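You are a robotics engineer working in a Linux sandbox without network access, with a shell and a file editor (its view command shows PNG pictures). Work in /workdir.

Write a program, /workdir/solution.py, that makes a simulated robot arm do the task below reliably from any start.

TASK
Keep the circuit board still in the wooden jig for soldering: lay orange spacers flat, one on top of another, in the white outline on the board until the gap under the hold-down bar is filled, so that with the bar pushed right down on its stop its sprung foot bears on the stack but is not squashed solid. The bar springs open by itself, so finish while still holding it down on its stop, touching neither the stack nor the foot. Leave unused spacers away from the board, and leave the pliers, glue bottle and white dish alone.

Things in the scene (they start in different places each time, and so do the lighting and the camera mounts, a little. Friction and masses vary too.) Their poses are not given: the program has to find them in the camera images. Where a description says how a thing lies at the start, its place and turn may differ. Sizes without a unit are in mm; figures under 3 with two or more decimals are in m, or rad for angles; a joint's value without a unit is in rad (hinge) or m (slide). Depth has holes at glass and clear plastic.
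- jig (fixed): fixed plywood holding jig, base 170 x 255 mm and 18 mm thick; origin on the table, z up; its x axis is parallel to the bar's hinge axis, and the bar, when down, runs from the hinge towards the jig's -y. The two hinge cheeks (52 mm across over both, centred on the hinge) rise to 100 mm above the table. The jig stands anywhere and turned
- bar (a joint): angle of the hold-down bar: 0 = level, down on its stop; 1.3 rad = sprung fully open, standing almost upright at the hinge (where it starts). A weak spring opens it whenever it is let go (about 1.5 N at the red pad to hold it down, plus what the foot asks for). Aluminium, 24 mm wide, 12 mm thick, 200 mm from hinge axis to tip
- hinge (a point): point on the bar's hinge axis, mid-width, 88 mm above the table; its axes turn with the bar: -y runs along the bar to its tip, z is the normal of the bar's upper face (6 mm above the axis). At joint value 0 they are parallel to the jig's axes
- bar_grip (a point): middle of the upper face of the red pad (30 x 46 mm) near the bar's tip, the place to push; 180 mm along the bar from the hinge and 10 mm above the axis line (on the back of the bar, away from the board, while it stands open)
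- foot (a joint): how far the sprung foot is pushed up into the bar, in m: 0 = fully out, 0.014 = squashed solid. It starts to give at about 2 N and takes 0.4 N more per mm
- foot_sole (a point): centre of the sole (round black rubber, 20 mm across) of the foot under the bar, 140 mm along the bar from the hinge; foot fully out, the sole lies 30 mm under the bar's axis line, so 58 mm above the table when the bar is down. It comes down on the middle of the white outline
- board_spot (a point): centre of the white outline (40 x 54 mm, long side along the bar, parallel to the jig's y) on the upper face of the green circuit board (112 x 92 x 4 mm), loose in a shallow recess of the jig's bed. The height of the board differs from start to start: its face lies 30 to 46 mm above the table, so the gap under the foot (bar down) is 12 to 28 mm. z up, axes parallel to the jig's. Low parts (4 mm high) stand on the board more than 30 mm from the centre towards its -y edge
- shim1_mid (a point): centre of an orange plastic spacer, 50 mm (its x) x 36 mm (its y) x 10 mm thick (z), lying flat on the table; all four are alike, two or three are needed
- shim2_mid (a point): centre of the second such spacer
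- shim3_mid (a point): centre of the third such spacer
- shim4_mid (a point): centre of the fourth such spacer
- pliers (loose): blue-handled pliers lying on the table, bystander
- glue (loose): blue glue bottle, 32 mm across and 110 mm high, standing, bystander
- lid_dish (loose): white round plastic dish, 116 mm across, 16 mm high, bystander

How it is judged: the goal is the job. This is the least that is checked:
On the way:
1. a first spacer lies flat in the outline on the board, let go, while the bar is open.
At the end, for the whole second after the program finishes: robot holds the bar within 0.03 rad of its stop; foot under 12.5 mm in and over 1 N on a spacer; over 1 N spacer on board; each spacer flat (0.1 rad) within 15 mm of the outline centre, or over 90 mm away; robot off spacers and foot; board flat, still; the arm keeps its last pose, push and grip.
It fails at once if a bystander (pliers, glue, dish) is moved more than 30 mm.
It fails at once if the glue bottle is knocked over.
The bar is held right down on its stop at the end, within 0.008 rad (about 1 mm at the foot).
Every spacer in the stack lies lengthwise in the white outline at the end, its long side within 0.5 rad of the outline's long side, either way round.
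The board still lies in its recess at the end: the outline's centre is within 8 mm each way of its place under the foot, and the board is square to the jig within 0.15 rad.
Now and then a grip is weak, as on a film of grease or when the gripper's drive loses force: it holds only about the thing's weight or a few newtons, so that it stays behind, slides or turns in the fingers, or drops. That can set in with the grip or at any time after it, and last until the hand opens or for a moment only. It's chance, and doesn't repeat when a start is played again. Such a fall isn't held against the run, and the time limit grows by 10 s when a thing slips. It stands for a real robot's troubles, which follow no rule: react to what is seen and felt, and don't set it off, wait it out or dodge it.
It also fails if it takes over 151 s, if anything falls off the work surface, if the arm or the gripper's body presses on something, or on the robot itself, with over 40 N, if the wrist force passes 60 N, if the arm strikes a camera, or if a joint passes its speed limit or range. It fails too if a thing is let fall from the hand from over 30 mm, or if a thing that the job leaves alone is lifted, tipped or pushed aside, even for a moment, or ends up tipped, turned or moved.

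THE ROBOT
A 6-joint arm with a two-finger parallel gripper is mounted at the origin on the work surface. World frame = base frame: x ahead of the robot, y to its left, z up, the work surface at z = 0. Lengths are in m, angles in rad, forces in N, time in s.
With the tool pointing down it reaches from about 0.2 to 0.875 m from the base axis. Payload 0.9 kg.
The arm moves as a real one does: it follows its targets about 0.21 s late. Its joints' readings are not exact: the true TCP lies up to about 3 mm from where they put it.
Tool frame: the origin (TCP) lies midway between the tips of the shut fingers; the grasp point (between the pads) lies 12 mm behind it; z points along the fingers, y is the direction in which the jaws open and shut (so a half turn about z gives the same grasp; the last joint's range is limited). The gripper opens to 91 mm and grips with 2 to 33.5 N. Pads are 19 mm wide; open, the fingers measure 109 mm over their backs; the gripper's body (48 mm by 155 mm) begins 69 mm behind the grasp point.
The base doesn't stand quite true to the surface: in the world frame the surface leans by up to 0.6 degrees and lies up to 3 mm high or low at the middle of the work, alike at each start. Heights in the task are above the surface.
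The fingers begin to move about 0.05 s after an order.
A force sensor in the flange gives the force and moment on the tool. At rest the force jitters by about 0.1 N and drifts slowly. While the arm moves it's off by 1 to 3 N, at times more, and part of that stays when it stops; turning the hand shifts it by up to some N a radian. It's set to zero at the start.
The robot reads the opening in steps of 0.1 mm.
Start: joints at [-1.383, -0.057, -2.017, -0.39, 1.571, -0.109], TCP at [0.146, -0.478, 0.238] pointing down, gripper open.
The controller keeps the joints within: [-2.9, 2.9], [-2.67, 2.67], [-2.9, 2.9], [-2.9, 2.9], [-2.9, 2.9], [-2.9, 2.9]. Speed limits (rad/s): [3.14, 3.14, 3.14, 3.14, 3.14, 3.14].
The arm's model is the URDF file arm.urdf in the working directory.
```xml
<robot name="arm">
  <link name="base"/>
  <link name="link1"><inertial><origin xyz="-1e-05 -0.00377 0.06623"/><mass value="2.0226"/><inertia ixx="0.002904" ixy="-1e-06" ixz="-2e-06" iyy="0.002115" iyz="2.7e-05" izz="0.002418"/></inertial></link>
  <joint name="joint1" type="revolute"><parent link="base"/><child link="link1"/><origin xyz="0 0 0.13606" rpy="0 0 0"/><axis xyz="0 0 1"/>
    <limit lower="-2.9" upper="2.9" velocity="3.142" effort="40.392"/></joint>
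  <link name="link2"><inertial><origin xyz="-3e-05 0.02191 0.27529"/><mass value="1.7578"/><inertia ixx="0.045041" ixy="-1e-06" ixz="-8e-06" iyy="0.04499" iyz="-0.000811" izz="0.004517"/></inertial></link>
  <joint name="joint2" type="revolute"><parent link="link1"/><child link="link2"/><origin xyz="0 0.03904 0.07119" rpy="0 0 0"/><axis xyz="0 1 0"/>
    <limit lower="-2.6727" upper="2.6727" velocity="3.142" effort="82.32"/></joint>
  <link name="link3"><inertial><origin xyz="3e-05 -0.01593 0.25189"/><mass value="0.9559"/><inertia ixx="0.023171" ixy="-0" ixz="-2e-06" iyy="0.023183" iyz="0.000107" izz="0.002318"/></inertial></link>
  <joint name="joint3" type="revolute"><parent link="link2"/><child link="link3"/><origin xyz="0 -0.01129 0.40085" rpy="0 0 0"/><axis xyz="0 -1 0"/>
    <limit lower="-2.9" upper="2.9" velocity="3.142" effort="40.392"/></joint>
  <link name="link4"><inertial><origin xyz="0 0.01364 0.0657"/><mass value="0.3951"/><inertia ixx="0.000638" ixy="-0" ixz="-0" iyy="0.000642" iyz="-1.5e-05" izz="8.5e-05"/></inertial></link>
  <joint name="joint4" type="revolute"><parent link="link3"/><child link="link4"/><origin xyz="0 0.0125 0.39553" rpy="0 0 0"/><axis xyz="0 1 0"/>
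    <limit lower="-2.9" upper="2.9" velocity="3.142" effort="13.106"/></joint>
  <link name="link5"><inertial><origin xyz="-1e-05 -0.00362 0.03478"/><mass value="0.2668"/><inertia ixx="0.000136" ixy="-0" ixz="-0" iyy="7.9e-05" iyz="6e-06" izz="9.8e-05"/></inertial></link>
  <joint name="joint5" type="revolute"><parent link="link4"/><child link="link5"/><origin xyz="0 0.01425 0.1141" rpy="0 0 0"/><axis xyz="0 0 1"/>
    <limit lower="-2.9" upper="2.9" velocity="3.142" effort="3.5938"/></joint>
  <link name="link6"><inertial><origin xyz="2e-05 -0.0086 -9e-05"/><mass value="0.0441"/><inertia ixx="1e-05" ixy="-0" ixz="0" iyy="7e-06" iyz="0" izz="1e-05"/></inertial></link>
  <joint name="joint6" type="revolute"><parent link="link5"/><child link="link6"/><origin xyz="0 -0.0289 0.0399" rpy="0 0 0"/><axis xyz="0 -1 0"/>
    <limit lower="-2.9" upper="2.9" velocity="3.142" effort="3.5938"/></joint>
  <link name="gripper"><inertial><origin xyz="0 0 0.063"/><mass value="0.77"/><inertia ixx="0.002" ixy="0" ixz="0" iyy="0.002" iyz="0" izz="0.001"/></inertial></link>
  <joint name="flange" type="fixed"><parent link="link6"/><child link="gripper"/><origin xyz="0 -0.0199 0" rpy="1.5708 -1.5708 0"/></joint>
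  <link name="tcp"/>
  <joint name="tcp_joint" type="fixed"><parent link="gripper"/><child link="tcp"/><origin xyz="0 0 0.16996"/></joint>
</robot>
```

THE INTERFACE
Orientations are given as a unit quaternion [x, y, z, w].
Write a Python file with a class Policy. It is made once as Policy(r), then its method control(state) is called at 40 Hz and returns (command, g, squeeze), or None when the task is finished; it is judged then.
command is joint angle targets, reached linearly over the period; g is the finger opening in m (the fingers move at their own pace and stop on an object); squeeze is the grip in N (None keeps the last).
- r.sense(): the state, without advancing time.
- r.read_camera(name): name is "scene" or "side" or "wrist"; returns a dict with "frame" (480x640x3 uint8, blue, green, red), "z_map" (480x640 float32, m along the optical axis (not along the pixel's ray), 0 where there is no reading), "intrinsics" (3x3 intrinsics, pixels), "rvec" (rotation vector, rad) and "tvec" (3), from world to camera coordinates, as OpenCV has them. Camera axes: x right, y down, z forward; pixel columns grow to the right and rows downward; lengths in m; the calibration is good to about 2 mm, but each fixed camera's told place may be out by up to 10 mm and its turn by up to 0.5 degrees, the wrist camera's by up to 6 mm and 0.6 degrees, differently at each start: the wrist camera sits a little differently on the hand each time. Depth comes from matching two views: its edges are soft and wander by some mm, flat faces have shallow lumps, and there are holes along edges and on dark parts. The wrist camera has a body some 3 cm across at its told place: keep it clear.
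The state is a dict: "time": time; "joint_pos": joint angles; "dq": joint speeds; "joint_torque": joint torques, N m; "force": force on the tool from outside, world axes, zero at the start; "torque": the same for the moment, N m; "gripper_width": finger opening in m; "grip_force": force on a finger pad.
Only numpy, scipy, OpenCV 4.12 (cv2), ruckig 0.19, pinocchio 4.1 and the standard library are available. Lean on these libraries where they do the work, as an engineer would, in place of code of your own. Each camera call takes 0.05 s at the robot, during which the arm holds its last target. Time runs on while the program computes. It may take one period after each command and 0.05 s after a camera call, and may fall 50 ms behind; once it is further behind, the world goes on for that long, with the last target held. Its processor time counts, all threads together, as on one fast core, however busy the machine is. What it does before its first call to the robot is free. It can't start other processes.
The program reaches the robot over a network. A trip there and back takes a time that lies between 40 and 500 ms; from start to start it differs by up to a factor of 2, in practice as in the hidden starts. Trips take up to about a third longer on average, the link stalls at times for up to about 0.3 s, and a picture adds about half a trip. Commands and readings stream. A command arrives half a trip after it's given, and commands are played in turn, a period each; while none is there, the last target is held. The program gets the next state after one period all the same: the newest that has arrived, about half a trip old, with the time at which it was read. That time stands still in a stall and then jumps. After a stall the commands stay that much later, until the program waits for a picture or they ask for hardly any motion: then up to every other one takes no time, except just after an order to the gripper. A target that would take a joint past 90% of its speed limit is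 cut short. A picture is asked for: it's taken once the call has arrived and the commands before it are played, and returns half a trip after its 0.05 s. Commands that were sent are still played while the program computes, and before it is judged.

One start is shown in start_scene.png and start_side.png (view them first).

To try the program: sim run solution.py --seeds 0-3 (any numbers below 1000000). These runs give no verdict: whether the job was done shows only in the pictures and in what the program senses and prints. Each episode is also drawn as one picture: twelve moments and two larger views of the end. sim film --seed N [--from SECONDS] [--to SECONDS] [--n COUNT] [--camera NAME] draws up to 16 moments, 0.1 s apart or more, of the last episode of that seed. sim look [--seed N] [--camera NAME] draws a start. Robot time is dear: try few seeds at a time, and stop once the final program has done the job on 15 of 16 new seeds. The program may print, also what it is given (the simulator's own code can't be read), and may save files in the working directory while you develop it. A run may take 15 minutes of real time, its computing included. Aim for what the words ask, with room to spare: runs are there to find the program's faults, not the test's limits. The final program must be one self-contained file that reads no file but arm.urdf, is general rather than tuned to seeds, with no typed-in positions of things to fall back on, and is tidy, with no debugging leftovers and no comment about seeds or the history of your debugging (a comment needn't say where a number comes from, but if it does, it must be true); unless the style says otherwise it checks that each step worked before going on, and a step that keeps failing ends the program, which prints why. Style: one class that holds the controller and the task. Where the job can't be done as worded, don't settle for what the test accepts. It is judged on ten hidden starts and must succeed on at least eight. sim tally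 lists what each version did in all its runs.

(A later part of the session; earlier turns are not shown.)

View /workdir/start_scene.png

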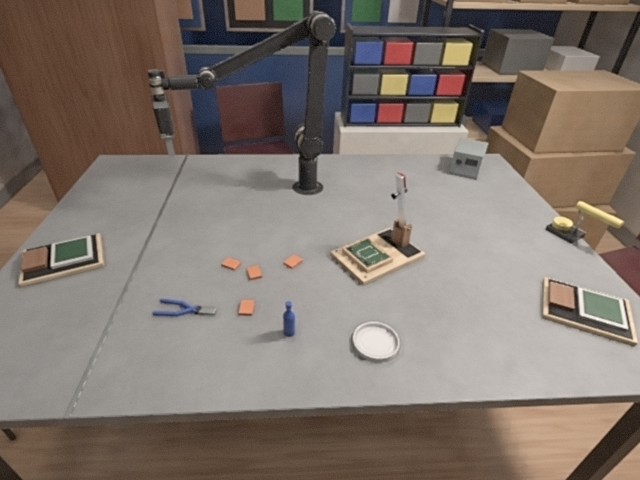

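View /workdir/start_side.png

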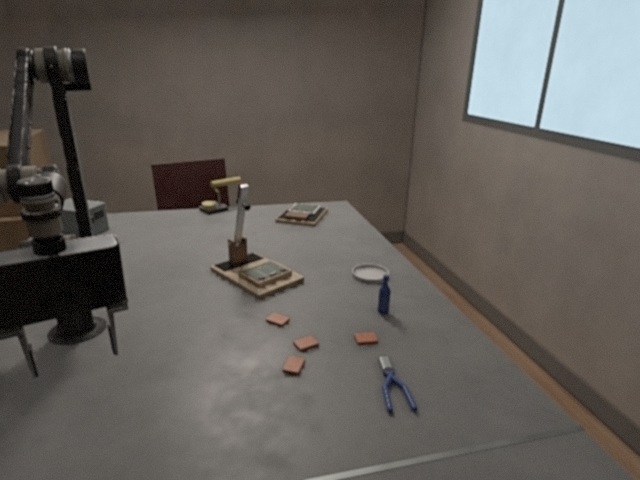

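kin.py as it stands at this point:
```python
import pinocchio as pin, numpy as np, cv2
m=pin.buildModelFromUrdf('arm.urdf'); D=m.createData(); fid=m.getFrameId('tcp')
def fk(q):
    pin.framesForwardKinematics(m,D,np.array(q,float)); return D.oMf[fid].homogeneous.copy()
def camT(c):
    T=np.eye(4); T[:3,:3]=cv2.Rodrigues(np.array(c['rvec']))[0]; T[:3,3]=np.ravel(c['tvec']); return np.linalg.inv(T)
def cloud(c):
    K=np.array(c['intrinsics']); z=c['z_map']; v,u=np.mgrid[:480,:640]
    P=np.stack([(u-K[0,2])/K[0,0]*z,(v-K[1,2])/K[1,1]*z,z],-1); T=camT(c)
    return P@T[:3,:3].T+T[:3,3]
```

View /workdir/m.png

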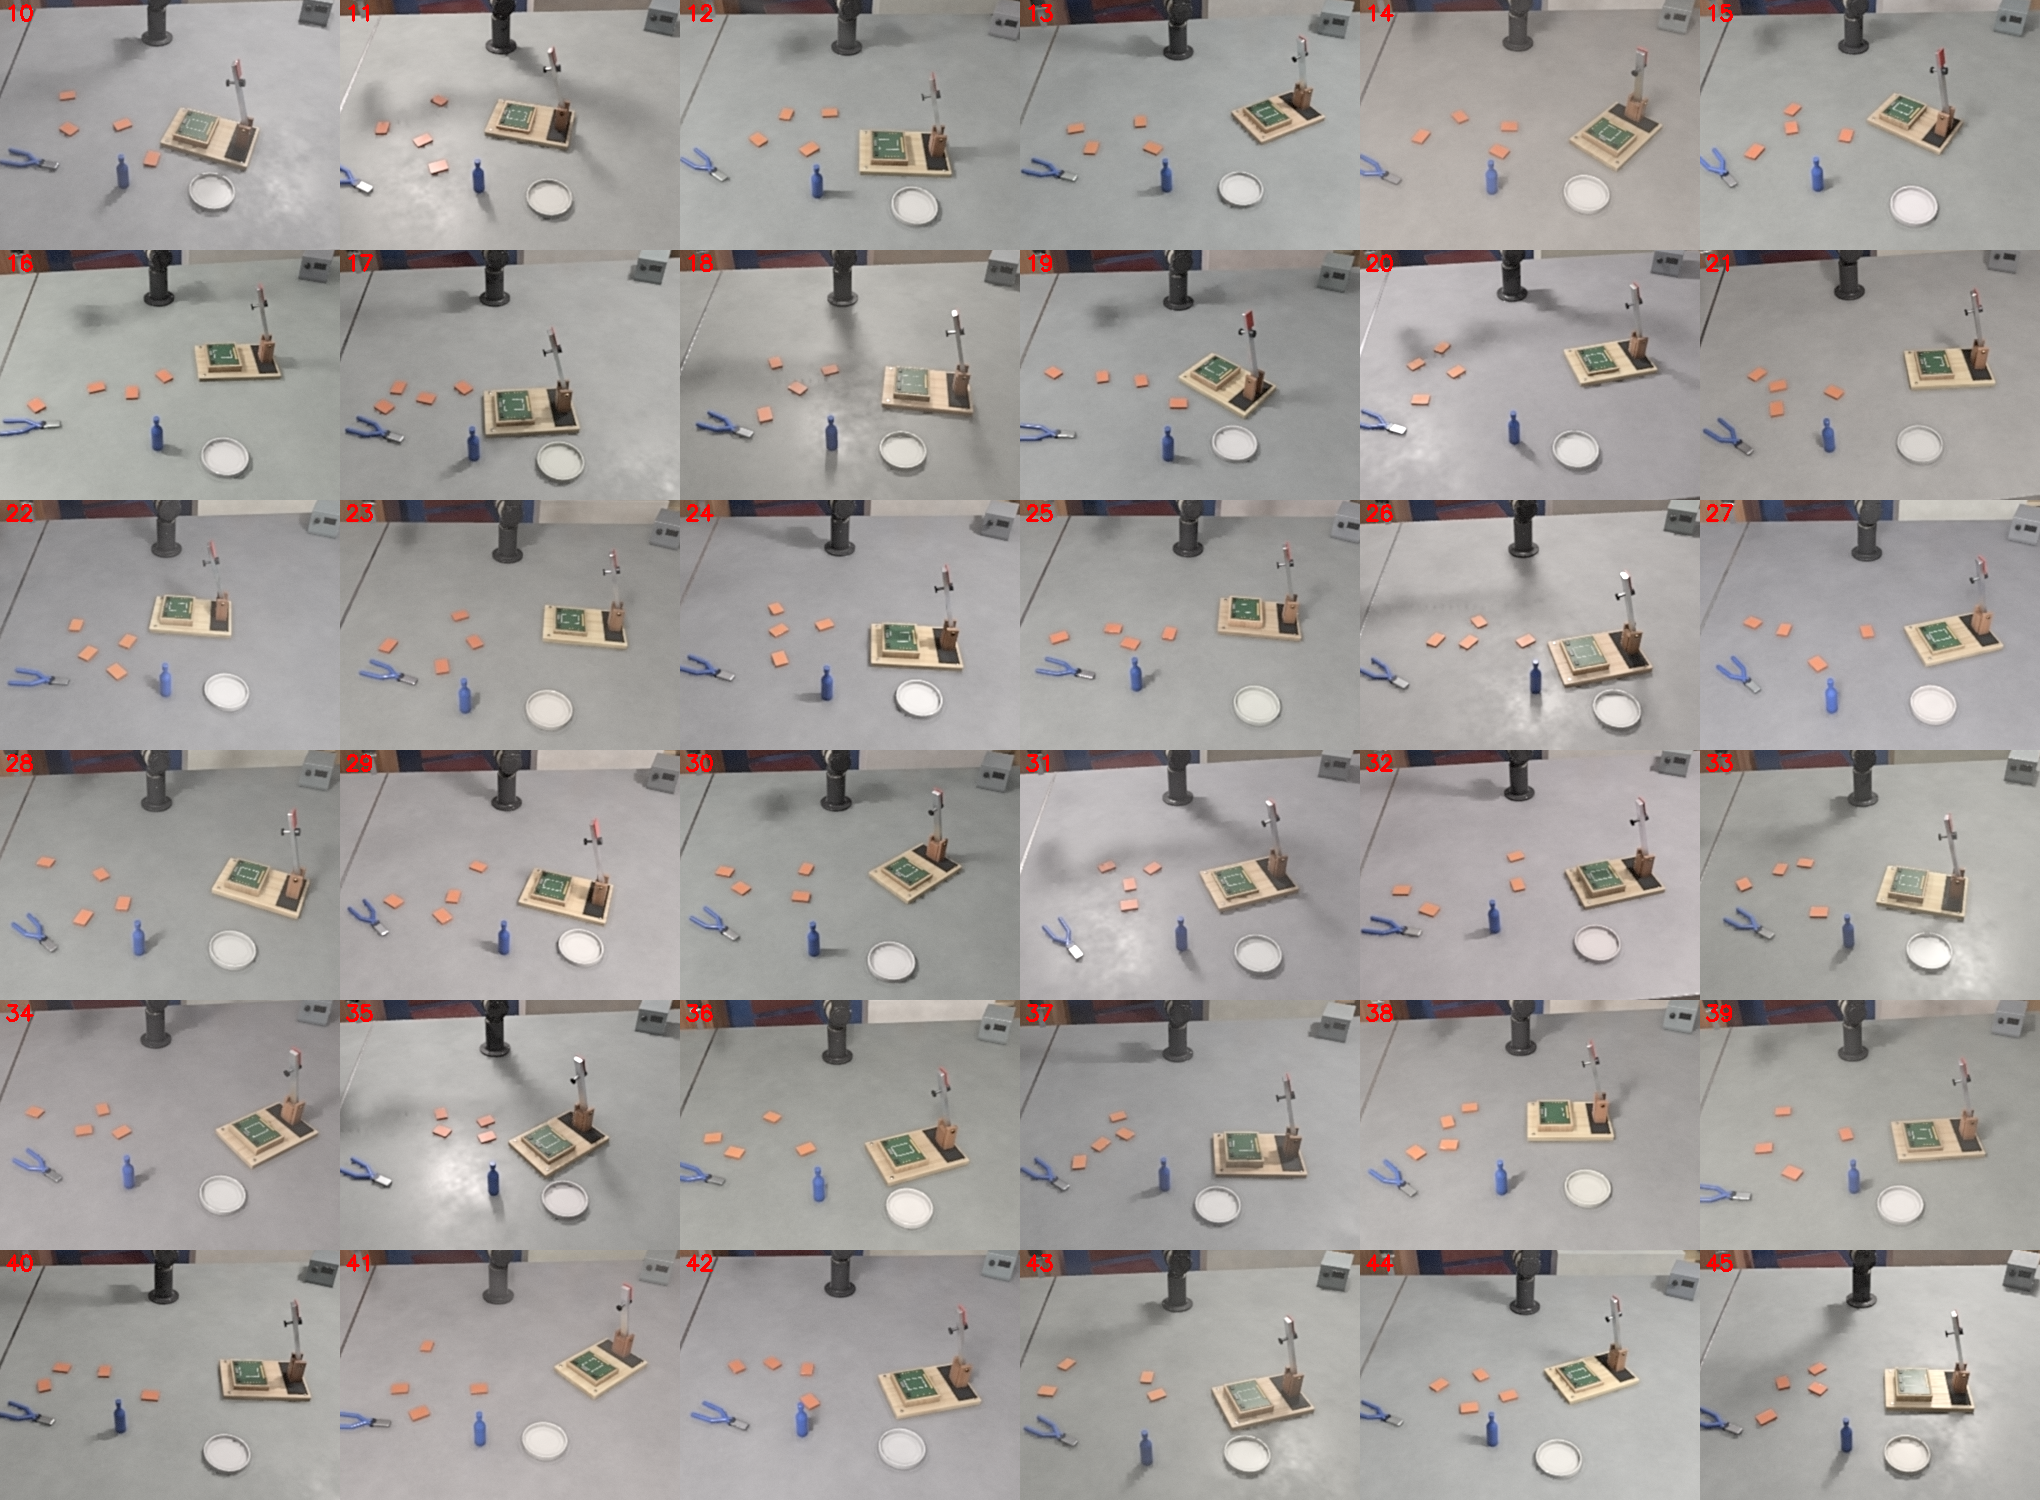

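```bash
cd /workdir; cat > cap1.py <<'E'
import pickle, time, numpy as np, cv2, pinocchio as pin
from ruckig import Ruckig, InputParameter, Trajectory, Synchronization
from scipy import ndimage
from scipy.spatial.transform import Rotation as Rot
class Policy:
    def __init__(s,r):
        s.r=r; s.m=pin.buildModelFromUrdf('arm.urdf'); s.d=s.m.createData(); s.f=s.m.getFrameId('tcp')
        s.gen=s.run(); s.g=0.091; s.log=[]; s.pics={}; s.tag=''
    def fk(s,q):
        pin.framesForwardKinematics(s.m,s.d,q); return s.d.oMf[s.f].copy()
    def ik(s,p,q):
        R=Rot.from_euler('ZYX',[p[3],0,np.pi]).as_matrix()
        for _ in range(4):
            T=s.fk(q); e=np.r_[p[:3]-T.translation,pin.log3(R@T.rotation.T)]
            J=pin.computeFrameJacobian(s.m,s.d,q,s.f,pin.LOCAL_WORLD_ALIGNED)
            q=q+np.linalg.solve(J,e)
        return q
    def control(s,st):
        s.st=st
        try: next(s.gen)
        except StopIteration:
            pickle.dump((s.pics,s.log),open('data/ex_%d.pkl'%(time.time()*1000),'wb')); return None
        s.log.append((s.tag,st,s.q.copy()))
        return s.q,s.g,20
    def move(s,p,v=.35):
        i=InputParameter(4); i.current_position=list(s.p); i.target_position=list(p)
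        i.max_velocity=[v,v,v,1.5]; i.max_acceleration=[1,1,1,4]; i.max_jerk=[5,5,5,20]; i.synchronization=Synchronization.Phase
        t=Trajectory(4); Ruckig(4).calculate(i,t)
        for k in np.arange(0,t.duration,.025)+.025:
            s.p=np.array(t.at_time(min(k,t.duration))[0]); s.q=s.ik(s.p,s.q); yield
    def wait(s,t):
        for _ in range(int(t*40)): yield
    def snap(s,tag,n='wrist'):
        c=s.r.read_camera(n); c['st']=s.r.sense(); c['q']=s.q.copy(); s.pics[tag]=c; return c
    def run(s):
        s.q=np.array(s.st['joint_pos']); T=s.fk(s.q); s.p=np.r_[T.translation,np.arctan2(T.rotation[1,0],T.rotation[0,0])]
        c=s.snap('scene','scene'); s.snap('side','side'); s.snap('w0')
        K=c['intrinsics']; z=c['z_map']; v,u=np.mgrid[:480,:640]
        P=(np.stack([(u-K[0,2])/K[0,0]*z,(v-K[1,2])/K[1,1]*z,z],-1)-c['tvec'])@cv2.Rodrigues(c['rvec'])[0]
        ok=(z>0)&(P[...,0]>.15)&(P[...,0]<.9)&(abs(P[...,1])<.5)
        m=ok&(abs(P[...,2])<.03)
        for th in(.01,.006,.005):
            A=np.c_[P[m][:,:2],np.ones(m.sum())]; pl=np.linalg.lstsq(A,P[m][:,2])[0]; h=P[...,2]-P[...,:2]@pl[:2]-pl[2]; m=ok&(abs(h)<th)
        lab,n=ndimage.label(ok&(h>.011)&(h<.055)); l=np.argmax(np.bincount(lab.ravel())[1:])+1
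        pts=P[lab==l][:,:2]; (cx,cy),(w,hh),a=cv2.minAreaRect(pts.astype('f4')); a=np.radians(a)+(np.pi/2 if hh>w else 0)
        cen=np.array([cx,cy]); tall=P[ok&(h>.07)&(h<.2)&(np.linalg.norm(P[...,:2]-cen,axis=-1)<.13)][:,:2].mean(0)
        d=np.array([np.cos(a),np.sin(a)]); d*=np.sign(d@(cen-tall)); yaw=np.arctan2(d[1],d[0]); spot=cen+d*.045
        print(cen,w,hh,yaw,pl)
        s.tag='sp'
        yield from s.move([.5,-.15,.26,-.3]); yield from s.wait(1); s.snap('spacers')
        yield from s.move([.5,-.15,.10,-.3]); yield from s.wait(1); s.snap('spacers2')
        s.tag='jig'
        yield from s.move([*(spot+d*.05),.2,yaw]); yield from s.wait(1); s.snap('jig1')
        yield from s.move([*(spot+d*.01),.13,yaw]); yield from s.wait(1); s.snap('jig2')
        s.g=.036
        yield from s.move([*(spot),.08,yaw]); yield from s.wait(1); s.snap('jig3'); s.snap('scene2','scene'); s.snap('side2','side')
        s.g=0
        yield from s.move([*(spot+d*.1),.12,yaw])
        yield from s.move([.3,-.3,.015,-.8]); yield from s.wait(1); s.snap('shut')
        s.tag='touch'; f0=s.st['force'].copy()
        while s.st['force'][2]-f0[2]<8 and s.p[2]>-.015:
            s.p[2]-=.003/40 if s.p[2]<.008 else .01/40; s.q=s.ik(s.p,s.q); yield
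        yield from s.wait(1.5); s.snap('touch')
        yield from s.move([.3,-.3,.03,-.8]); yield from s.wait(.7)
E
time sim run cap1.py --seeds 45; sim run cap1.py --seeds 19;  ls data pics | tail -50 | grep -v look
```

```text
seed 45: ran (32.23 s, 0.06 s of it while the program computed)
  peaks (forces smoothed over 0.04 s; joint_speed as a share of its limit): {'wrist_N': 35.12, 'joint_speed': 0.63}
  printed:
    [0.544451   0.17680806] 0.2593361735343933 0.19302600622177124 -1.6420594549301635 [0.00367426 0.00142749 0.00500564]
seed 45 drawn, picture: /workdir/pics/film_2_45.png
1 run
seed 19: ran (30.53 s, 0.06 s of it while the program computed)
  peaks (forces smoothed over 0.04 s; joint_speed as a share of its limit): {'wrist_N': 32.54, 'joint_speed': 0.74}
  printed:
    [0.52298111 0.12568735] 0.26160526275634766 0.18790440261363983 -2.374720770315481 [ 0.00172407 -0.00017987  0.00571432]
seed 19 drawn, picture: /workdir/pics/film_3_19.png
1 run
data:
ex_1799214394500.pkl
ex_1799214435327.pkl
start_1799188755042.pkl

pics:
film_2_45.png
film_3_19.png

real	0m43.094s
user	0m0.041s
sys	0m0.007s
```

```bash
cd /workdir; cat > v1.py <<'E'
from kin import *
import pickle,glob
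np.set_printoptions(precision=4,suppress=True,linewidth=160)
for k,f in enumerate(sorted(glob.glob('data/ex_*'))):
    pics,log=pickle.load(open(f,'rb'))
    ims=[];ds=[]
    for n in ('spacers','spacers2','shut','jig1','jig2','jig3'):
        c=pics[n];P=cloud(c); h=np.clip((P[...,2]+0.01)/0.07,0,1); im=cv2.applyColorMap((h*255).astype('u1'),cv2.COLORMAP_JET); im[c['z_map']==0]=0
        ims.append(c['frame']);ds.append(im)
        X=np.linalg.inv(fk(c['st']['joint_pos']))@camT(c)
        m=(abs(P[...,2])<.012)&(c['z_map']>0)
        for th in (.004,.002,.002):
            pl=np.linalg.lstsq(np.c_[P[m][:,:2],np.ones(m.sum())],P[m][:,2])[0]; r=P[...,2]-P[...,:2]@pl[:2]-pl[2]; m=abs(r)<th
        print(n,X[:3,3],cv2.Rodrigues(X[:3,:3])[0].ravel(),'dq',c['st']['joint_pos']-c['q'],'dp',(fk(c['st']['joint_pos'])-fk(c['q']))[:3,3],'pl',pl[:2],P[m][:,2].mean().round(4),r[m].std().round(4))
    cv2.imwrite(f'm{k}.png',np.vstack([np.hstack(ims[:3]),np.hstack(ims[3:]),np.hstack(ds[3:])]))
    L=[l for l in log if l[0]=='touch']
    for t,st,q in L[::5]: print(round(st['time'],2),fk(q)[2,3].round(4),fk(st['joint_pos'])[:3,3],st['force'])
E
python3 v1.py
```

View /workdir/m0.png

View /workdir/m1.png

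```text
spacers [ 0.0811 -0.0125 -0.1495] [-0.2409 -0.2396  1.558 ] dq [ 0.     -0.     -0.     -0.      0.     -0.0002] dp [ 0.  0. -0.] pl [ 0.0026 -0.0076] -0.0014 0.0008
spacers2 [ 0.0811 -0.0126 -0.1495] [-0.2409 -0.2394  1.5578] dq [ 0.     -0.      0.     -0.     -0.      0.0001] dp [0. 0. 0.] pl [ 0.0024 -0.0076] -0.0015 0.0007
shut [ 0.0811 -0.0133 -0.1495] [-0.2381 -0.2417  1.5563] dq [ 0.0002  0.     -0.     -0.      0.0013 -0.0001] dp [ 0.0003  0.0003 -0.    ] pl [-0.0006 -0.0047] -0.0026 0.0006
jig1 [ 0.0814 -0.0126 -0.1494] [-0.2409 -0.2396  1.5586] dq [-0.0006  0.     -0.     -0.     -0.0008  0.0001] dp [ 0.0001 -0.0005 -0.    ] pl [-0.0005 -0.0018] -0.0012 0.0008
jig2 [ 0.0821 -0.0127 -0.1495] [-0.24   -0.2393  1.5596] dq [-0.     -0.      0.0001 -0.     -0.0002  0.    ] dp [ 0.     -0.0001  0.    ] pl [-0.0005 -0.0018] -0.0012 0.0007
jig3 [ 0.0811 -0.0126 -0.1495] [-0.2407 -0.2395  1.5579] dq [ 0.      0.     -0.     -0.     -0.0001  0.    ] dp [ 0. -0. -0.] pl [-0.0004 -0.0018] -0.0013 0.0007
21.58 0.0147 [ 0.3    -0.2996  0.0151] [-1.0869  0.9109 -0.0394]
22.41 0.0135 [ 0.3002 -0.2998  0.015 ] [-0.3871  0.6173  0.2008]
22.47 0.0123 [ 0.3002 -0.2998  0.015 ] [-0.5166  0.5813  0.1917]
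22.59 0.011 [ 0.3002 -0.2999  0.015 ] [-0.2509  0.6125  0.22  ]
22.78 0.0097 [ 0.3002 -0.2999  0.015 ] [-0.4426  0.2573  0.1692]
22.85 0.0085 [ 0.3002 -0.2999  0.015 ] [-0.3695  0.2079 -0.0229]
22.98 0.0078 [ 0.3003 -0.3     0.0144] [-0.4705  0.2842  0.0511]
23.18 0.0074 [ 0.3003 -0.3002  0.0129] [-0.6382  1.0789  0.0657]
23.29 0.007 [ 0.3004 -0.3003  0.0122] [-0.5294  1.0361  0.1362]
23.43 0.0067 [ 0.3005 -0.3004  0.0111] [-0.6521  0.9947  0.2405]
23.56 0.0063 [ 0.3006 -0.3004  0.01  ] [-1.0046  1.0726  0.9007]
23.7 0.0059 [ 0.3004 -0.3001  0.0086] [-0.0595  0.9533  0.2849]
23.82 0.0055 [ 0.3002 -0.3     0.0079] [-0.5285  0.7771  0.5661]
23.95 0.0051 [ 0.3001 -0.3     0.0074] [-0.2738  0.6083  0.6105]
23.99 0.0048 [ 0.3001 -0.3     0.0073] [-0.3835  0.6825  0.9174]
24.12 0.0044 [ 0.3001 -0.3     0.0069] [-0.532   0.3868  0.514 ]
24.23 0.004 [ 0.3001 -0.2999  0.0065] [-0.34    0.5564  0.7566]
24.36 0.0036 [ 0.3001 -0.3     0.0061] [-0.2215  0.5257  0.5252]
24.56 0.0033 [ 0.3    -0.3     0.0055] [-0.4826  0.9715  0.2475]
24.69 0.0029 [ 0.3    -0.3     0.0051] [-0.0952  0.8062  0.2894]
24.83 0.0025 [ 0.3    -0.3     0.0047] [0.1324 0.6627 0.127 ]
24.96 0.0021 [ 0.3    -0.3     0.0043] [-0.282   0.8784  0.0402]
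25.06 0.0018 [ 0.3   -0.3    0.004] [-0.0099  0.7149 -0.0118]
25.2 0.0014 [ 0.3    -0.3     0.0036] [-0.3829  0.9414 -0.2097]
25.32 0.001 [ 0.3    -0.3     0.0032] [-0.5149  0.9397  0.1692]
25.44 0.0006 [ 0.3    -0.3     0.0028] [-0.5437  0.8558  0.429 ]
25.54 0.0003 [ 0.3    -0.3     0.0025] [-0.4307  1.0164  0.1147]
25.67 -0.0001 [ 0.3    -0.3     0.0022] [-0.6871  0.9431  0.0851]
25.73 -0.0005 [ 0.3   -0.3    0.002] [-0.6633  0.9256 -0.0354]
25.82 -0.0009 [ 0.3    -0.3     0.0017] [-0.4323  0.6892  0.0739]
26.06 -0.0012 [ 0.3   -0.3    0.001] [-0.4622  0.7713 -0.0751]
26.12 -0.0016 [ 0.3    -0.3     0.0008] [-0.1063  0.6779 -0.091 ]
26.18 -0.002 [ 0.3    -0.3     0.0006] [-0.2693  0.8234 -0.0916]
26.38 -0.0023 [ 0.3 -0.3  0. ] [-0.679   0.7678  0.2229]
26.52 -0.0027 [ 0.3    -0.3    -0.0004] [-0.7988  0.7179  0.3354]
26.64 -0.0031 [ 0.3    -0.3    -0.0007] [-0.7599  0.7779  0.3515]
26.82 -0.0035 [ 0.3    -0.3001 -0.001 ] [-1.7272  1.8519  3.1887]
26.89 -0.0039 [ 0.3    -0.3001 -0.0011] [-2.5624  3.2782  5.5624]
27.01 -0.004 [ 0.3    -0.3001 -0.0011] [-4.2317  5.048   9.3029]
27.14 -0.004 [ 0.3    -0.3001 -0.0012] [-5.726   6.9705 13.4729]
27.27 -0.004 [ 0.3    -0.3001 -0.0012] [-7.1317  8.7865 17.5598]
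27.43 -0.004 [ 0.3    -0.3001 -0.0012] [-9.1909 11.1785 22.2084]
27.57 -0.004 [ 0.3    -0.3002 -0.0013] [-10.4739  13.4527  26.6599]
27.67 -0.004 [ 0.3    -0.3002 -0.0013] [-11.5379  14.794   29.4735]
27.79 -0.004 [ 0.3    -0.3002 -0.0013] [-11.7758  15.272   30.453 ]
27.89 -0.004 [ 0.3    -0.3002 -0.0013] [-11.7634  15.3773  30.1659]
28.02 -0.004 [ 0.3    -0.3002 -0.0013] [-11.8125  15.2728  30.4254]
28.21 -0.004 [ 0.3    -0.3002 -0.0013] [-11.7737  15.2706  30.2765]
28.27 -0.004 [ 0.3    -0.3002 -0.0013] [-11.9475  15.1595  30.2785]
28.4 -0.004 [ 0.3    -0.3002 -0.0013] [-11.8533  15.2069  30.3839]
29.25 -0.0036 [ 0.3    -0.3002 -0.0013] [-11.8822  15.1747  30.2302]
29.38 0.0025 [ 0.3    -0.3002 -0.0013] [-11.6378  15.2444  30.2178]
29.5 0.0157 [ 0.3    -0.3002 -0.0013] [-11.7107  15.2705  30.027 ]
29.6 0.0271 [ 0.3    -0.3002 -0.0013] [-11.6521  15.1281  30.2805]
29.64 0.03 [ 0.3    -0.3002 -0.0013] [-11.6581  15.1396  30.0242]
29.77 0.03 [ 0.3    -0.3002 -0.0013] [-11.8302  15.1719  30.1864]
29.99 0.03 [ 0.3   -0.3   -0.001] [-0.2043  0.0159  2.9805]
30.12 0.03 [ 0.2991 -0.2986  0.0021] [-0.2818  0.4675 -0.2306]
30.26 0.03 [ 0.2995 -0.2991  0.0136] [-1.2916  0.2688 -0.633 ]
30.38 0.03 [ 0.3002 -0.2991  0.0223] [-0.7387  0.0867  0.4345]
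30.49 0.03 [ 0.3002 -0.2994  0.0269] [-0.0587  0.57    1.2013]
spacers [ 0.0811 -0.0125 -0.1495] [-0.2409 -0.2396  1.5581] dq [-0.      0.     -0.     -0.      0.     -0.0002] dp [-0. -0. -0.] pl [ 0.0109 -0.0044] -0.0012 0.0008
spacers2 [ 0.0811 -0.0125 -0.1495] [-0.2409 -0.2395  1.5579] dq [ 0.     -0.      0.     -0.     -0.0001  0.    ] dp [0. 0. 0.] pl [ 0.0109 -0.0045] -0.0005 0.0007
shut [ 0.081  -0.0133 -0.1495] [-0.2383 -0.2416  1.5563] dq [ 0.0001  0.     -0.      0.      0.0014 -0.0001] dp [ 0.0003  0.0002 -0.    ] pl [ 0.0082 -0.0062] -0.0013 0.0006
jig1 [ 0.0811 -0.0126 -0.1494] [-0.241  -0.2395  1.5581] dq [-0.     -0.     -0.     -0.     -0.001   0.0001] dp [ 0.     -0.0002  0.    ] pl [ 0.     -0.0067] -0.001 0.0008
jig2 [ 0.0812 -0.0127 -0.1495] [-0.2404 -0.2397  1.5583] dq [-0.0011 -0.      0.     -0.     -0.0006 -0.    ] dp [ 0.0001 -0.0007  0.    ] pl [ 0.0001 -0.0068] -0.0006 0.0007
jig3 [ 0.0811 -0.0125 -0.1495] [-0.2409 -0.2396  1.5579] dq [-0. -0.  0. -0.  0.  0.] dp [0. 0. 0.] pl [-0.     -0.0068] -0.0005 0.0007
20.18 0.0147 [ 0.3    -0.2996  0.015 ] [-0.0839  0.6834 -0.6642]
20.97 0.0135 [ 0.3002 -0.2999  0.015 ] [ 0.2564  0.4293 -0.4641]
21.07 0.0122 [ 0.3002 -0.2999  0.015 ] [ 0.2145  0.4847 -0.3417]
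21.2 0.011 [ 0.3002 -0.2999  0.015 ] [ 0.2515  0.5743 -0.1535]
21.32 0.0098 [ 0.3003 -0.2999  0.0148] [ 0.3997  0.5062 -0.5396]
21.39 0.0085 [ 0.3003 -0.3     0.0145] [ 0.1011  0.3895 -0.128 ]
21.52 0.0078 [ 0.3003 -0.3001  0.0137] [-0.1781  0.4492 -0.3042]
21.68 0.0074 [ 0.3003 -0.3003  0.0124] [-0.1596  0.2351 -0.4148]
21.73 0.007 [ 0.3004 -0.3004  0.0119] [-0.0914 -0.1365 -0.8028]
21.96 0.0067 [ 0.3006 -0.3004  0.0101] [ 0.3682 -0.527  -0.5206]
21.98 0.0063 [ 0.3006 -0.3004  0.0098] [ 0.5169 -0.5243 -0.6205]
22.11 0.0059 [ 0.3004 -0.3001  0.0087] [ 0.2018  0.2103 -0.929 ]
22.23 0.0055 [ 0.3003 -0.3     0.008 ] [ 0.2771  0.3501 -0.9383]
22.46 0.0051 [ 0.3001 -0.3     0.0071] [ 0.1349  0.2623 -0.2993]
22.59 0.0048 [ 0.3001 -0.2999  0.0067] [-0.1396  0.0418 -0.4664]
22.72 0.0044 [ 0.3001 -0.3     0.0063] [-0.1048 -0.0439 -0.6649]
22.81 0.004 [ 0.3001 -0.3     0.006 ] [-0.053   0.7431 -0.3554]
22.96 0.0036 [ 0.3    -0.3     0.0056] [-0.1816  0.6818 -0.2316]
23.04 0.0033 [ 0.3    -0.3     0.0053] [-0.1233  0.5973 -0.4671]
23.22 0.0029 [ 0.3    -0.3     0.0048] [ 0.0898  0.5154 -0.4004]
23.32 0.0025 [ 0.3    -0.3     0.0045] [-0.2199  0.7299 -0.1804]
23.42 0.0021 [ 0.3    -0.3     0.0042] [-0.0589  0.4824 -0.336 ]
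23.55 0.0018 [ 0.3    -0.3     0.0038] [-0.0411  0.1857 -0.3535]
23.72 0.0014 [ 0.3    -0.3     0.0033] [-0.0365  0.6198 -0.0701]
23.82 0.001 [ 0.3   -0.3    0.003] [-0.2572  0.1869 -0.1229]
23.96 0.0007 [ 0.3    -0.3     0.0026] [-0.0623 -0.0673 -0.3372]
24.08 0.0003 [ 0.3    -0.3     0.0022] [-0.0503  0.3618 -0.5119]
24.21 -0.0001 [ 0.3    -0.3     0.0018] [-0.0023  0.7159 -0.5964]
24.32 -0.0005 [ 0.3    -0.3     0.0015] [ 0.2587  0.4136 -0.6879]
24.43 -0.0009 [ 0.3    -0.3     0.0011] [ 0.1201  0.6429 -0.3805]
24.59 -0.0012 [ 0.3    -0.3     0.0007] [ 0.1493  0.5337 -0.5544]
24.66 -0.0016 [ 0.3    -0.3     0.0005] [ 0.4672  0.331  -0.6574]
24.77 -0.002 [ 0.3    -0.3     0.0001] [ 0.3174  0.2589 -0.5107]
24.95 -0.0023 [ 0.3    -0.3    -0.0004] [0.0772 0.4337 0.099 ]
25.03 -0.0027 [ 0.3    -0.3    -0.0006] [-0.0972  0.7095  0.3358]
25.18 -0.0031 [ 0.3    -0.3001 -0.001 ] [-0.4726  1.2507  1.1874]
25.26 -0.0035 [ 0.3    -0.3001 -0.0011] [-1.7007  2.9769  4.4425]
25.38 -0.0037 [ 0.3    -0.3001 -0.0011] [-3.2244  4.96    8.5192]
25.56 -0.0037 [ 0.3    -0.3001 -0.0012] [-5.4423  7.6048 14.1945]
25.71 -0.0037 [ 0.3    -0.3001 -0.0012] [-7.2577  9.7252 18.6237]
25.81 -0.0037 [ 0.3    -0.3001 -0.0012] [-8.3773 10.8549 21.9064]
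25.97 -0.0037 [ 0.3    -0.3002 -0.0013] [-10.2087  13.0213  26.135 ]
26.07 -0.0037 [ 0.3    -0.3002 -0.0013] [-10.4349  13.5956  27.1139]
26.21 -0.0037 [ 0.3    -0.3002 -0.0013] [-10.5358  13.707   27.6053]
26.31 -0.0037 [ 0.3    -0.3002 -0.0013] [-10.703   13.7746  27.9624]
26.35 -0.0037 [ 0.3    -0.3002 -0.0013] [-10.4904  13.7164  27.8185]
26.57 -0.0037 [ 0.3    -0.3002 -0.0013] [-10.8889  13.821   27.7742]
26.68 -0.0037 [ 0.3    -0.3002 -0.0013] [-10.4719  13.8877  27.7813]
26.77 -0.0037 [ 0.3    -0.3002 -0.0013] [-10.4527  13.9627  27.8252]
27.55 -0.0036 [ 0.3    -0.3002 -0.0013] [-10.6436  13.9038  27.5728]
27.7 0.0007 [ 0.3    -0.3002 -0.0013] [-10.3638  13.6791  27.6885]
27.86 0.0132 [ 0.3    -0.3002 -0.0013] [-10.5603  13.7005  27.9181]
27.96 0.0256 [ 0.3    -0.3002 -0.0013] [-10.6575  13.8156  27.8723]
28.08 0.0299 [ 0.3    -0.3002 -0.0013] [-10.5951  13.8044  27.759 ]
28.23 0.03 [ 0.2995 -0.2993 -0.0008] [-1.3943  0.6674 -1.2918]
28.36 0.03 [ 0.2987 -0.299   0.0061] [ 0.5835 -0.9066 -0.7576]
28.46 0.03 [ 0.2991 -0.2994  0.0149] [0.102  0.0766 0.0363]
28.55 0.03 [ 0.2996 -0.2993  0.0217] [ 0.2154  0.2639 -0.1348]
28.68 0.03 [ 0.3002 -0.2992  0.0268] [-0.0698 -0.4198 -0.552 ]
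28.85 0.03 [ 0.3001 -0.2995  0.0291] [-0.4793  0.515  -0.6933]
```

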